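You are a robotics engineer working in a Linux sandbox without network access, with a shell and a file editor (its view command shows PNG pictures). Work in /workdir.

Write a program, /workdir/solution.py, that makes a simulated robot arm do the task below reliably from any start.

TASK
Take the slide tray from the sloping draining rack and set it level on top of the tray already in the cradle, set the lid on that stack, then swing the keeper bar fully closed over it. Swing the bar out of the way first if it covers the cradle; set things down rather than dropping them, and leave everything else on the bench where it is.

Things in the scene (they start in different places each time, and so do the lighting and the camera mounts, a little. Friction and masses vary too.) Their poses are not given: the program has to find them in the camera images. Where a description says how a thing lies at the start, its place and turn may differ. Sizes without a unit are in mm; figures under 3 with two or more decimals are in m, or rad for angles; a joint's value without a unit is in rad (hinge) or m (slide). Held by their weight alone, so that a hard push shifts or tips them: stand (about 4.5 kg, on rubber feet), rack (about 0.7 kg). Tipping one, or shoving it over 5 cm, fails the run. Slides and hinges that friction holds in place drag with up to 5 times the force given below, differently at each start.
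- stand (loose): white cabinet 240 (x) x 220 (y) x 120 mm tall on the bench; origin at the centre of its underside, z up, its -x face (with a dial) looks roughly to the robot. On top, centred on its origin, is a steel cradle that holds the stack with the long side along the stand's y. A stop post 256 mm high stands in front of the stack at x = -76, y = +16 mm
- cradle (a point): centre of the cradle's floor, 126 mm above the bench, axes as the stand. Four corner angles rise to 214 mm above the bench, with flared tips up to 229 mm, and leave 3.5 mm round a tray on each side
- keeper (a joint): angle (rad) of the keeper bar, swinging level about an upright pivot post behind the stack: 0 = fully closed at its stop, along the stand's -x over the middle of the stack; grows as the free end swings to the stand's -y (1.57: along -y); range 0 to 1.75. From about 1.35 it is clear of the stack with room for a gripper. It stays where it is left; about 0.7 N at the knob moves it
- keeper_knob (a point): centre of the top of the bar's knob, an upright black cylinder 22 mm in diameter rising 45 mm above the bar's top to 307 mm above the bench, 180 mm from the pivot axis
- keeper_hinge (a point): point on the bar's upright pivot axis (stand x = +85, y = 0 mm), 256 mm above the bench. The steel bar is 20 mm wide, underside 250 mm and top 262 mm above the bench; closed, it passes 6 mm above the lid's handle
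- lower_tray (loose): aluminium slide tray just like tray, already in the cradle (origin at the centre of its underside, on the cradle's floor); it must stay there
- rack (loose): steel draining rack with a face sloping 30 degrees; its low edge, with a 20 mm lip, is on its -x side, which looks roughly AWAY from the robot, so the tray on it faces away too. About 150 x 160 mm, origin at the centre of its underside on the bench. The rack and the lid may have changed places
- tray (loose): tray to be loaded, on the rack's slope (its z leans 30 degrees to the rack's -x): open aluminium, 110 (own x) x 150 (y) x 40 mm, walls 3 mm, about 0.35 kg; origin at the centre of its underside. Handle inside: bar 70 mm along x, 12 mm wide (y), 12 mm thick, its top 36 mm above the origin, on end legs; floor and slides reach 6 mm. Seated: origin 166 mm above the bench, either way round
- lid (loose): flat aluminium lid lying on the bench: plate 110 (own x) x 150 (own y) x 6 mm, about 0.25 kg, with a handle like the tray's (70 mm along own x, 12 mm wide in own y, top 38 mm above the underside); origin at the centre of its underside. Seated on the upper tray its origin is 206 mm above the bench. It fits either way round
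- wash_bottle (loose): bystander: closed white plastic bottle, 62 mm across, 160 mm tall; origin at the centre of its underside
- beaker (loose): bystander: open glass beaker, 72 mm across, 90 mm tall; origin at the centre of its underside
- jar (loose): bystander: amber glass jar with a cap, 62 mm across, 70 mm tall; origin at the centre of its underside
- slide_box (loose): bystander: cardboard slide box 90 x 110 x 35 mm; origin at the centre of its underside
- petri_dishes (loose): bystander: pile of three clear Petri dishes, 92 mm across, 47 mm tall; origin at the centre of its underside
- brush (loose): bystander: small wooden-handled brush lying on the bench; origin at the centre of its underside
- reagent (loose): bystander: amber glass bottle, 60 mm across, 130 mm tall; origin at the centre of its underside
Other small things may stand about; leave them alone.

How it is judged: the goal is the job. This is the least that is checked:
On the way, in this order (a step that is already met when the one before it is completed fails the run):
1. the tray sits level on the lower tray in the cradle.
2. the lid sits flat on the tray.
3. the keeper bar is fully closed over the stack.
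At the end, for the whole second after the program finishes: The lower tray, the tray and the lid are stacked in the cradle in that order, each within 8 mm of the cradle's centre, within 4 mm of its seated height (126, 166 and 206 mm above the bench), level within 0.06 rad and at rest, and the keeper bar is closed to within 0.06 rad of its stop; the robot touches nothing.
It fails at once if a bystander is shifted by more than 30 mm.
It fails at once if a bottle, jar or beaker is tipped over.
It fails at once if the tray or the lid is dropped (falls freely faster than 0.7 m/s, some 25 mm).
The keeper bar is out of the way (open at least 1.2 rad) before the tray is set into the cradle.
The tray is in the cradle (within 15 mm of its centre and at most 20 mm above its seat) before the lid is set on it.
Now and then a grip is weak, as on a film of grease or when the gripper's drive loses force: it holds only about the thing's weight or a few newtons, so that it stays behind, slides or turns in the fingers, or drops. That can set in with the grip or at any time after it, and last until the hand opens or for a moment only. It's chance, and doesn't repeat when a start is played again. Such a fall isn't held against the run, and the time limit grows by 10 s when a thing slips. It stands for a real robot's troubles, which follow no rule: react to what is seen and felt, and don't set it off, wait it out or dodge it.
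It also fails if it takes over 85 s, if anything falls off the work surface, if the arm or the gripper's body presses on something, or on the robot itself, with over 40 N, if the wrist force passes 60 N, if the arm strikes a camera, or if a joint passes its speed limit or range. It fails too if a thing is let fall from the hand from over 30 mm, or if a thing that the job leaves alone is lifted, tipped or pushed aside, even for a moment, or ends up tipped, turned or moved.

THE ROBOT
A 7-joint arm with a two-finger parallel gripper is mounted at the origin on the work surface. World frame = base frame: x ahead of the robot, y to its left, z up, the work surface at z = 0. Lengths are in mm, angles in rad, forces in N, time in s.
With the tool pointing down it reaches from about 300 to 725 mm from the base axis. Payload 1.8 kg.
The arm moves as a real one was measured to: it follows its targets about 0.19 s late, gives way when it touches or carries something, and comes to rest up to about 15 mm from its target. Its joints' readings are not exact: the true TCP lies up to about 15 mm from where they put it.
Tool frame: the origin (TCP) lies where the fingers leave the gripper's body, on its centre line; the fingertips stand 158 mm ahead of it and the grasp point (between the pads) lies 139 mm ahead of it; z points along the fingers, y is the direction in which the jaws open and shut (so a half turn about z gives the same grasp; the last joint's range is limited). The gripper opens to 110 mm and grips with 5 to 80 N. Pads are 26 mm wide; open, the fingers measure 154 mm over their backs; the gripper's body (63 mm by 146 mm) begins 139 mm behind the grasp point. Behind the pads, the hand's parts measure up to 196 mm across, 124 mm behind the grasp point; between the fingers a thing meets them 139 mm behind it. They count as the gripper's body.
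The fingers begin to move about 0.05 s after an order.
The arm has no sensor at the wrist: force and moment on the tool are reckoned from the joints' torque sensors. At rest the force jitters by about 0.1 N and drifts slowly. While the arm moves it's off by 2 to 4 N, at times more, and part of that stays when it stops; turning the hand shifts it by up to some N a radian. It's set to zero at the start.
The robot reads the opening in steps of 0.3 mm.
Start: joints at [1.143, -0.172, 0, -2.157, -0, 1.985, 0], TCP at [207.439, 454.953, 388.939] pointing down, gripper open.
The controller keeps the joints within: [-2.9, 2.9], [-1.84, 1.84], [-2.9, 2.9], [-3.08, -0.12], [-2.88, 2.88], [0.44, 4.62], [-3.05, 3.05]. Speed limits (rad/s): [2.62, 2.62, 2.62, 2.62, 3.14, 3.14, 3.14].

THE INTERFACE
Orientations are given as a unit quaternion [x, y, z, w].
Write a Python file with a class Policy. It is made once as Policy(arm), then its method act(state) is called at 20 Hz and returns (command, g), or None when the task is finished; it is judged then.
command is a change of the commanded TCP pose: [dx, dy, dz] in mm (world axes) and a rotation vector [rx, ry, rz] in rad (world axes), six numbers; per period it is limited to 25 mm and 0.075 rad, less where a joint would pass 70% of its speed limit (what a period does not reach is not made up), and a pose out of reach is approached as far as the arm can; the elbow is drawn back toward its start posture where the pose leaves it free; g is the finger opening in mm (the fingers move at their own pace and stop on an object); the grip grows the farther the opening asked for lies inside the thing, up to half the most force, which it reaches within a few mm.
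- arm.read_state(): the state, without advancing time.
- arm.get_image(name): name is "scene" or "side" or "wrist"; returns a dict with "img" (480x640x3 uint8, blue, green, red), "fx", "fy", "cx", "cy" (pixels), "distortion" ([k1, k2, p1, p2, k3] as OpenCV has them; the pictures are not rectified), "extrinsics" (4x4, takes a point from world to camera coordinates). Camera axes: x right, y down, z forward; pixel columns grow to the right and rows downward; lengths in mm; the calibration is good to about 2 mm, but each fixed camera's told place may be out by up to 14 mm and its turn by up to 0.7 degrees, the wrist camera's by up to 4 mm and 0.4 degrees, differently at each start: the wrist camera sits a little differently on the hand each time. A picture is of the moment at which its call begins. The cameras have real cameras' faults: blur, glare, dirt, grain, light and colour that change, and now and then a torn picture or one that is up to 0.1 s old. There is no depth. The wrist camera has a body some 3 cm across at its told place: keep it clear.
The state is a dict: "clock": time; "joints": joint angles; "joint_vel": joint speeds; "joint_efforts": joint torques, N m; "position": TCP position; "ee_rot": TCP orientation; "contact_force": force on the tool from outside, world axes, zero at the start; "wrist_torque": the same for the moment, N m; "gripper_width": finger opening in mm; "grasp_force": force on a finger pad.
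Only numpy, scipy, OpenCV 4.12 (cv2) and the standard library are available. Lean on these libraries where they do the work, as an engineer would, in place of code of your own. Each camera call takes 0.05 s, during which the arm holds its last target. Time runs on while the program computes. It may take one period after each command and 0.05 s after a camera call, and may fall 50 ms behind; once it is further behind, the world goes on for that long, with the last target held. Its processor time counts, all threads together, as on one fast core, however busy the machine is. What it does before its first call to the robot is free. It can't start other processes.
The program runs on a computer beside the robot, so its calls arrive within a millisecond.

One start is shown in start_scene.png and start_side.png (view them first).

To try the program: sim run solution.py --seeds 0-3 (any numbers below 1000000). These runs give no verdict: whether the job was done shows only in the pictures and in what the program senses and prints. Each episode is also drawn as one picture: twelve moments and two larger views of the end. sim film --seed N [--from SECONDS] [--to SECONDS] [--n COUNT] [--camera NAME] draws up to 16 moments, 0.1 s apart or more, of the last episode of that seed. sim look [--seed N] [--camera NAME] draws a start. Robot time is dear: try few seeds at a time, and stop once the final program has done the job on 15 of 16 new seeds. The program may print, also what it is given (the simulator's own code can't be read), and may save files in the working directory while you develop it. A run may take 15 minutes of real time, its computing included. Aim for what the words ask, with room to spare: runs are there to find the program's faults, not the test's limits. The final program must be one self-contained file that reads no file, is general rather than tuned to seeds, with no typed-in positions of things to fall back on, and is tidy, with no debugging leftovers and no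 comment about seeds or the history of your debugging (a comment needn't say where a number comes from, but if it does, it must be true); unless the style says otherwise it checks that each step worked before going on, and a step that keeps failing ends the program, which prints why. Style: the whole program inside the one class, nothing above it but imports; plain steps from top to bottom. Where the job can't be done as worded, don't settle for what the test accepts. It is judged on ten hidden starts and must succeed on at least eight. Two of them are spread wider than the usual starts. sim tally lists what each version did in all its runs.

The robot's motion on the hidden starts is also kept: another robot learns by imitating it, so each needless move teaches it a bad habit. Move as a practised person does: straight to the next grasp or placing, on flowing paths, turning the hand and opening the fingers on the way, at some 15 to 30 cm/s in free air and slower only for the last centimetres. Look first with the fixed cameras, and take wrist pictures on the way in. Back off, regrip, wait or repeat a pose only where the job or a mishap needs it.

View /workdir/start_scene.png

View /workdir/start_side.png

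```bash
cd /workdir; ls -la; sim --help; sim run --help; sim look --help; sim film --help; nproc; python3 -V; python3 -c "import matplotlib"
```

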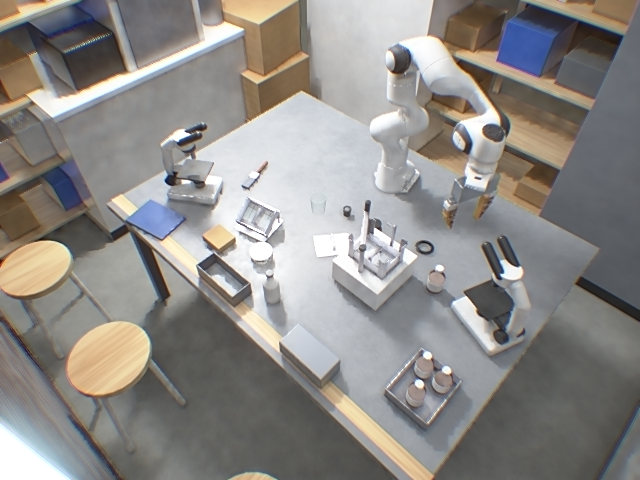

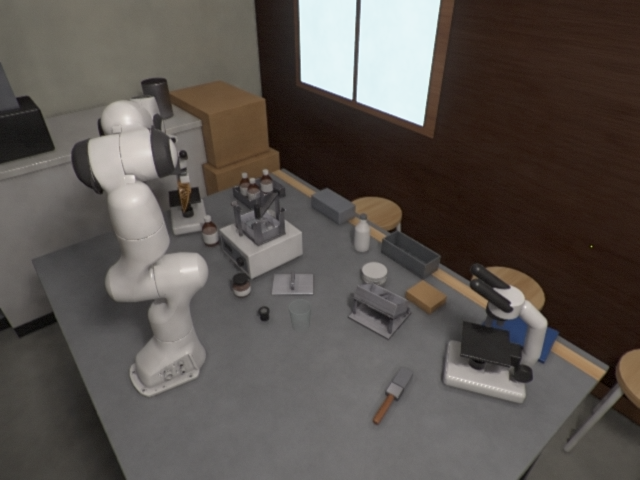

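```text
total 748
drwxr-xr-x  3 agent agent   4096 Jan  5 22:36 .
drwxr-xr-x 23 root  root    4096 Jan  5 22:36 ..
drwxr-xr-x  2 agent agent   4096 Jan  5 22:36 pics
-rw-r--r--  1 agent agent 401895 Jan  1  1970 start_scene.png
-rw-r--r--  1 agent agent 347838 Jan  1  1970 start_side.png
usage: sim [-h] {run,look,film,tally} ...

positional arguments:
  {run,look,film,tally}

options:
  -h, --help            show this help message and exit
usage: sim run [-h] [--seeds SEEDS] [--film] program

positional arguments:
  program

options:
  -h, --help     show this help message and exit
  --seeds SEEDS
  --film
usage: sim look [-h] [--seed SEED] [--camera CAMERA]

options:
  -h, --help       show this help message and exit
  --seed SEED
  --camera CAMERA
usage: sim film [-h] [--seed SEED] [--from START] [--to STOP] [--n N]
                [--camera CAMERA]

options:
  -h, --help       show this help message and exit
  --seed SEED
  --from START
  --to STOP
  --n N
  --camera CAMERA
4
Python 3.13.15
Traceback (most recent call last):
  File "<string>", line 1, in <module>
    import matplotlib
ModuleNotFoundError: No module named 'matplotlib'
```

```bash
cd /workdir; for s in 0 1 2; do for c in scene side wrist; do sim look --seed $s --camera $c; done; done; ls -la pics; sim tally; pip list 2>/dev/null; which gcc
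```

```text
picture: /workdir/pics/look_1.png
picture: /workdir/pics/look_2.png
picture: /workdir/pics/look_3.png
picture: /workdir/pics/look_4.png
picture: /workdir/pics/look_5.png
picture: /workdir/pics/look_6.png
picture: /workdir/pics/look_7.png
picture: /workdir/pics/look_8.png
picture: /workdir/pics/look_9.png
total 3516
drwxr-xr-x 2 agent agent   4096 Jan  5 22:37 .
drwxr-xr-x 3 agent agent   4096 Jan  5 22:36 ..
-rw-r--r-- 1 agent agent 708592 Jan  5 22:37 look_1.png
-rw-r--r-- 1 agent agent 343322 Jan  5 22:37 look_2.png
-rw-r--r-- 1 agent agent 379185 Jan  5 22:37 look_3.png
-rw-r--r-- 1 agent agent 429530 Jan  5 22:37 look_4.png
-rw-r--r-- 1 agent agent 314665 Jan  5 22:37 look_5.png
-rw-r--r-- 1 agent agent 372398 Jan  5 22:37 look_6.png
-rw-r--r-- 1 agent agent 386220 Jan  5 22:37 look_7.png
-rw-r--r-- 1 agent agent 345304 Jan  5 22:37 look_8.png
-rw-r--r-- 1 agent agent 302711 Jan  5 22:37 look_9.png
no runs yet
which: no gcc in (/usr/local/sbin:/usr/local/bin:/usr/sbin:/usr/bin:/sbin:/bin)
```

```bash
cd /workdir; python3 -c "
import cv2,numpy as np
I=[cv2.imread(f'pics/look_{i}.png') for i in range(1,10)]
print([i.shape for i in I])
I=[cv2.resize(i,(640,480)) for i in I]
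cv2.imwrite('m.png',np.vstack([np.hstack(I[k:k+3]) for k in (0,3,6)]))"
```

View /workdir/m.png

```text
[(480, 640, 3), (480, 640, 3), (480, 640, 3), (480, 640, 3), (480, 640, 3), (480, 640, 3), (480, 640, 3), (480, 640, 3), (480, 640, 3)]
```

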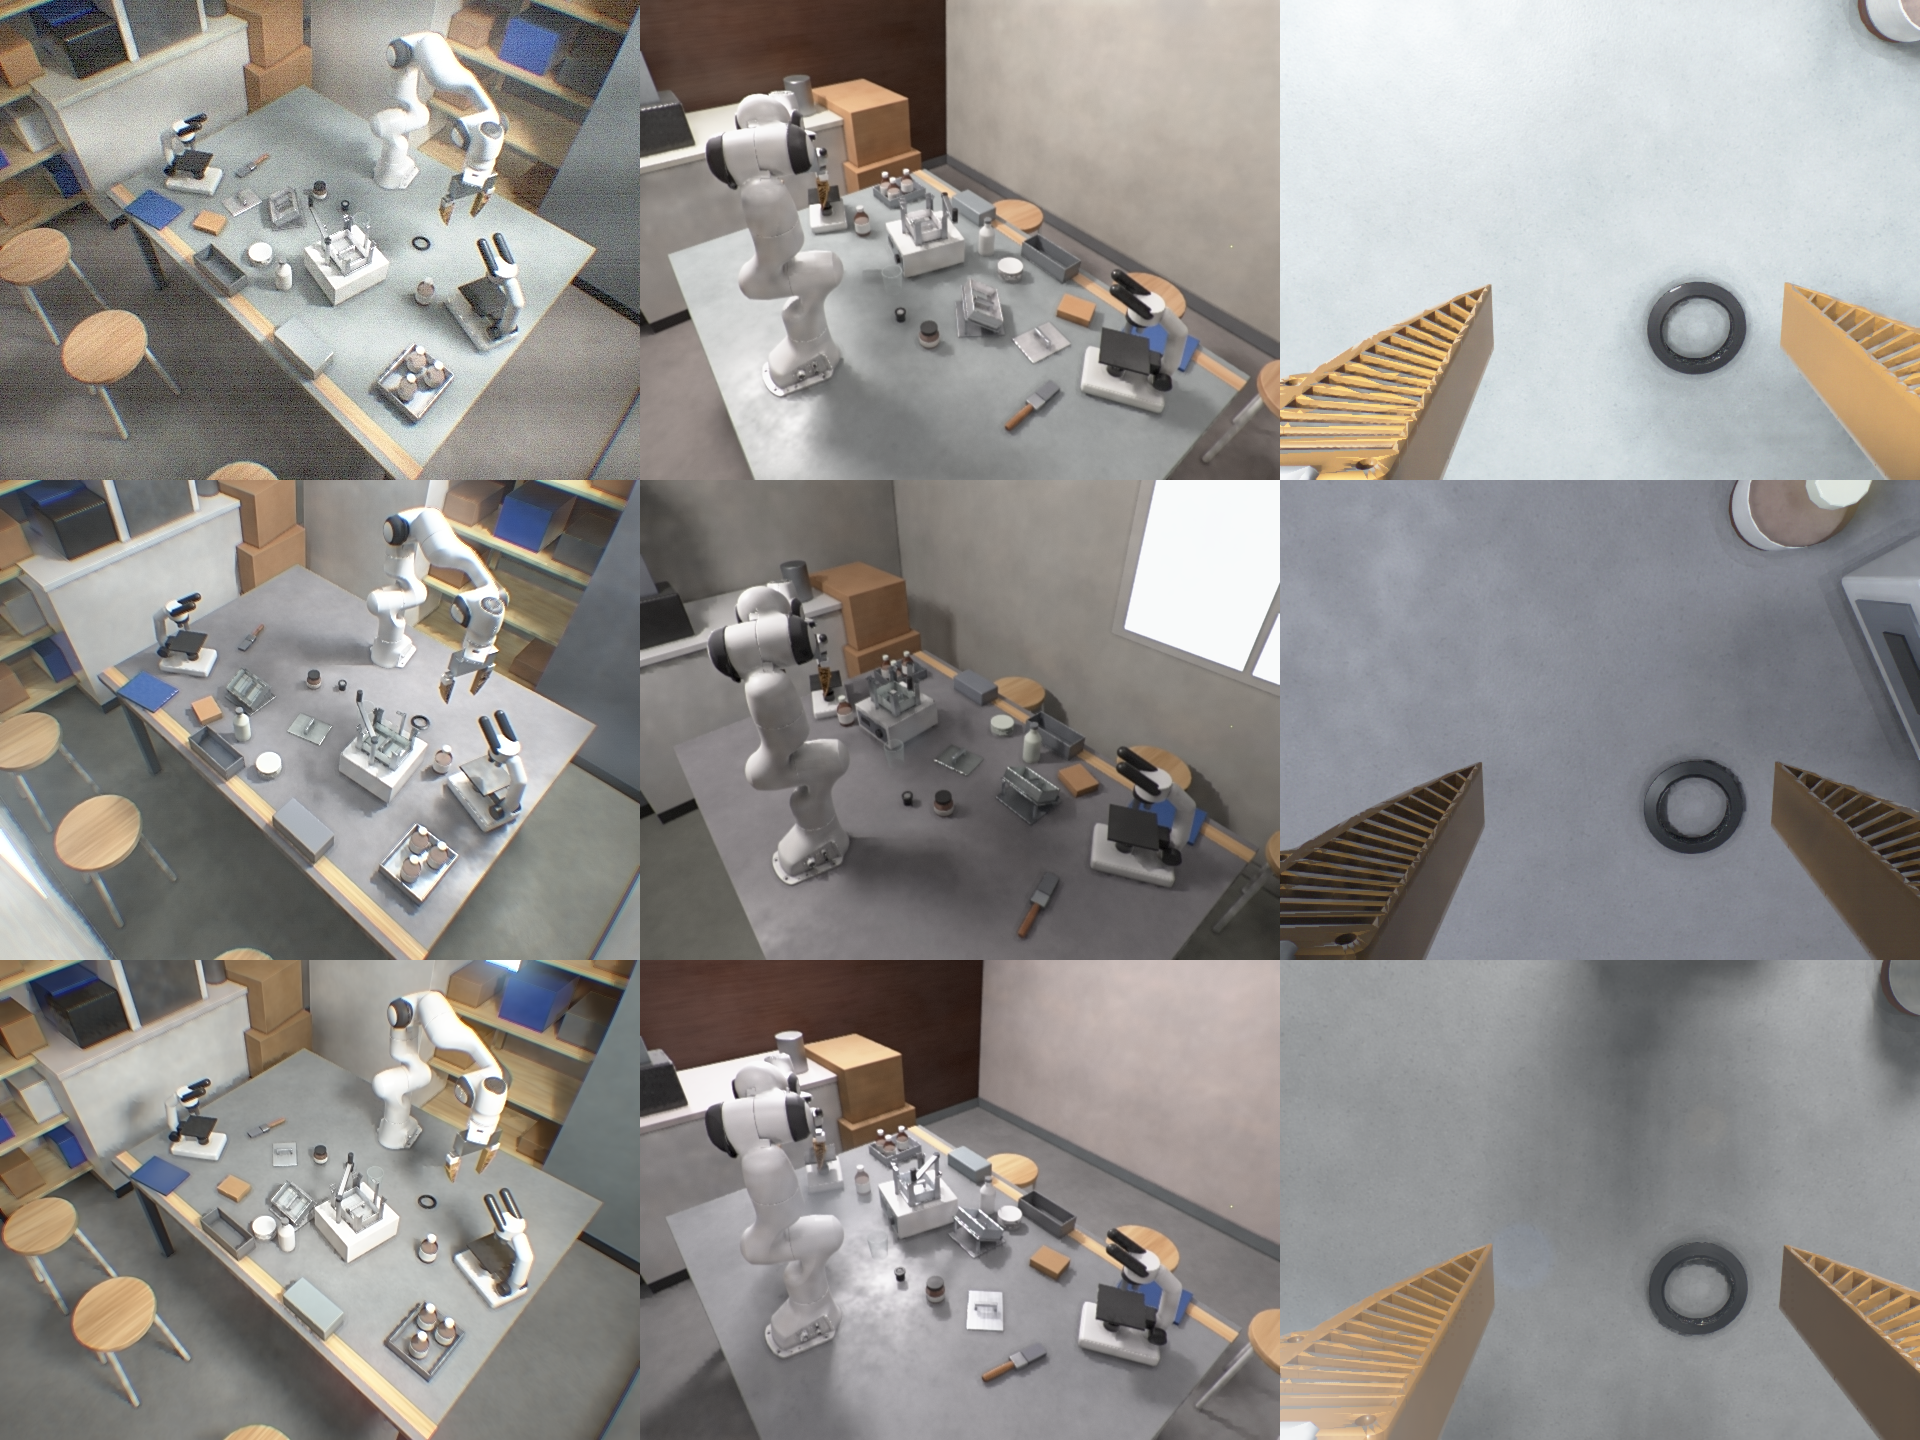

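```bash
cd /workdir; mkdir -p data dev; cat > dev/probe0.py <<'E'
import numpy as np, pickle, os, time
class Policy:
    def __init__(s, arm):
        s.arm=arm
    def act(s, st):
        d={'st':st}
        for n in ('scene','side','wrist'):
            d[n]=[s.arm.get_image(n) for _ in range(3 if n!='wrist' else 1)]
        name='data/start_%d.pkl'%time.time_ns()
        pickle.dump(d,open(name,'wb'))
        print(name)
        return None
E
time sim run dev/probe0.py --seeds 0-1; ls data; python3 -c "
import pickle,glob,numpy as np
np.set_printoptions(suppress=True,precision=4)
for f in sorted(glob.glob('data/start*')):
    d=pickle.load(open(f,'rb'));print(d['st'])
    for n in ('scene','side','wrist'):
        print(n,{k:v for k,v in d[n][0].items() if k not in('img','extrinsics')});print(np.linalg.inv(d[n][0]['extrinsics']))
"
```

```text
seed 0: ran (1.65 s)
  peaks (forces smoothed over 0.04 s; joint_speed as a share of its limit): {'wrist_N': 0.04, 'joint_speed': 0.0}
  printed:
    data/start_1799214791730552507.pkl
seed 1: ran (1.65 s)
  peaks (forces smoothed over 0.04 s; joint_speed as a share of its limit): {'wrist_N': 0.04, 'joint_speed': 0.0}
  printed:
    data/start_1799214792145377554.pkl
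2 run
start_1799214791730552507.pkl
start_1799214792145377554.pkl
{'clock': 0.0, 'joints': array([ 1.143 , -0.171 ,  0.    , -2.1565,  0.    ,  1.985 ,  0.    ]), 'joint_vel': array([-0.0014, -0.0007, -0.0013, -0.0001,  0.0004,  0.0017,  0.0002]), 'joint_efforts': array([ -0.0089, -27.0169,  -0.1832,  25.114 ,   0.7464,   2.6207,
         0.0571]), 'position': array([207.4785, 455.0436, 388.6986]), 'ee_rot': array([ 0.8411,  0.5409, -0.0002,  0.0001]), 'contact_force': array([0., 0., 0.]), 'wrist_torque': array([-0.0014, -0.0009, -0.0021]), 'grasp_force': 0.0, 'gripper_width': 110.432}
scene {'fx': 485.0, 'fy': 485.0, 'cx': 310.5, 'cy': 219.0, 'distortion': array([ 0.16, -0.22,  0.  ,  0.  ,  0.  ])}
[[  -0.7028    0.5246   -0.4804 1444.431 ]
 [   0.7112    0.5313   -0.4603  909.2849]
 [   0.0138   -0.6652   -0.7465 1593.315 ]
 [   0.        0.        0.        1.    ]]
side {'fx': 433.96, 'fy': 433.46, 'cx': 319.92, 'cy': 238.35, 'distortion': array([-0.0539,  0.0591, -0.0008,  0.0007, -0.0192])}
[[   0.7855   -0.362     0.502  -187.9231]
 [  -0.6189   -0.4606    0.6363 -929.5358]
 [   0.0008   -0.8105   -0.5858 1055.4193]
 [   0.        0.        0.        1.    ]]
wrist {'fx': 608.2, 'fy': 608.2, 'cx': 311.5, 'cy': 248.0, 'distortion': array([0.0151, 0.    , 0.    , 0.    , 0.    ])}
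[[  0.91    -0.4038  -0.0937 224.4992]
 [ -0.4145  -0.8858  -0.2087 530.9354]
 [  0.0012   0.2287  -0.9735 452.0229]
 [  0.       0.       0.       1.    ]]
{'clock': 0.0, 'joints': array([ 1.143 , -0.171 ,  0.    , -2.1565,  0.    ,  1.985 , -0.    ]), 'joint_vel': array([-0.0012, -0.0002,  0.0011,  0.001 ,  0.0005,  0.0007,  0.0006]), 'joint_efforts': array([ -0.0077, -27.0075,  -0.1787,  25.1252,   0.7548,   2.6243,
         0.0569]), 'position': array([207.4795, 455.0443, 388.696 ]), 'ee_rot': array([ 0.8411,  0.5409, -0.0002,  0.0001]), 'contact_force': array([0., 0., 0.]), 'wrist_torque': array([ 0.0021, -0.0047,  0.0014]), 'grasp_force': 0.0, 'gripper_width': 110.432}
scene {'fx': 485.0, 'fy': 485.0, 'cx': 310.5, 'cy': 219.0, 'distortion': array([ 0.16, -0.22,  0.  ,  0.  ,  0.  ])}
[[  -0.6941    0.5344   -0.4823 1450.6853]
 [   0.7198    0.522    -0.4576  890.208 ]
 [   0.0073   -0.6648   -0.747  1547.2787]
 [   0.        0.        0.        1.    ]]
side {'fx': 433.96, 'fy': 433.46, 'cx': 319.92, 'cy': 238.35, 'distortion': array([-0.0539,  0.0591, -0.0008,  0.0007, -0.0192])}
[[   0.7695   -0.3943    0.5023 -188.1332]
 [  -0.6382   -0.4463    0.6273 -916.0385]
 [  -0.0232   -0.8033   -0.5951 1070.799 ]
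 [   0.        0.        0.        1.    ]]
wrist {'fx': 608.2, 'fy': 608.2, 'cx': 311.5, 'cy': 248.0, 'distortion': array([0.0151, 0.    , 0.    , 0.    , 0.    ])}
[[  0.91    -0.4038  -0.0937 224.4987]
 [ -0.4145  -0.8858  -0.2087 530.9358]
 [  0.0012   0.2287  -0.9735 452.0213]
 [  0.       0.       0.       1.    ]]

real	0m4.840s
user	0m0.023s
sys	0m0.020s
```

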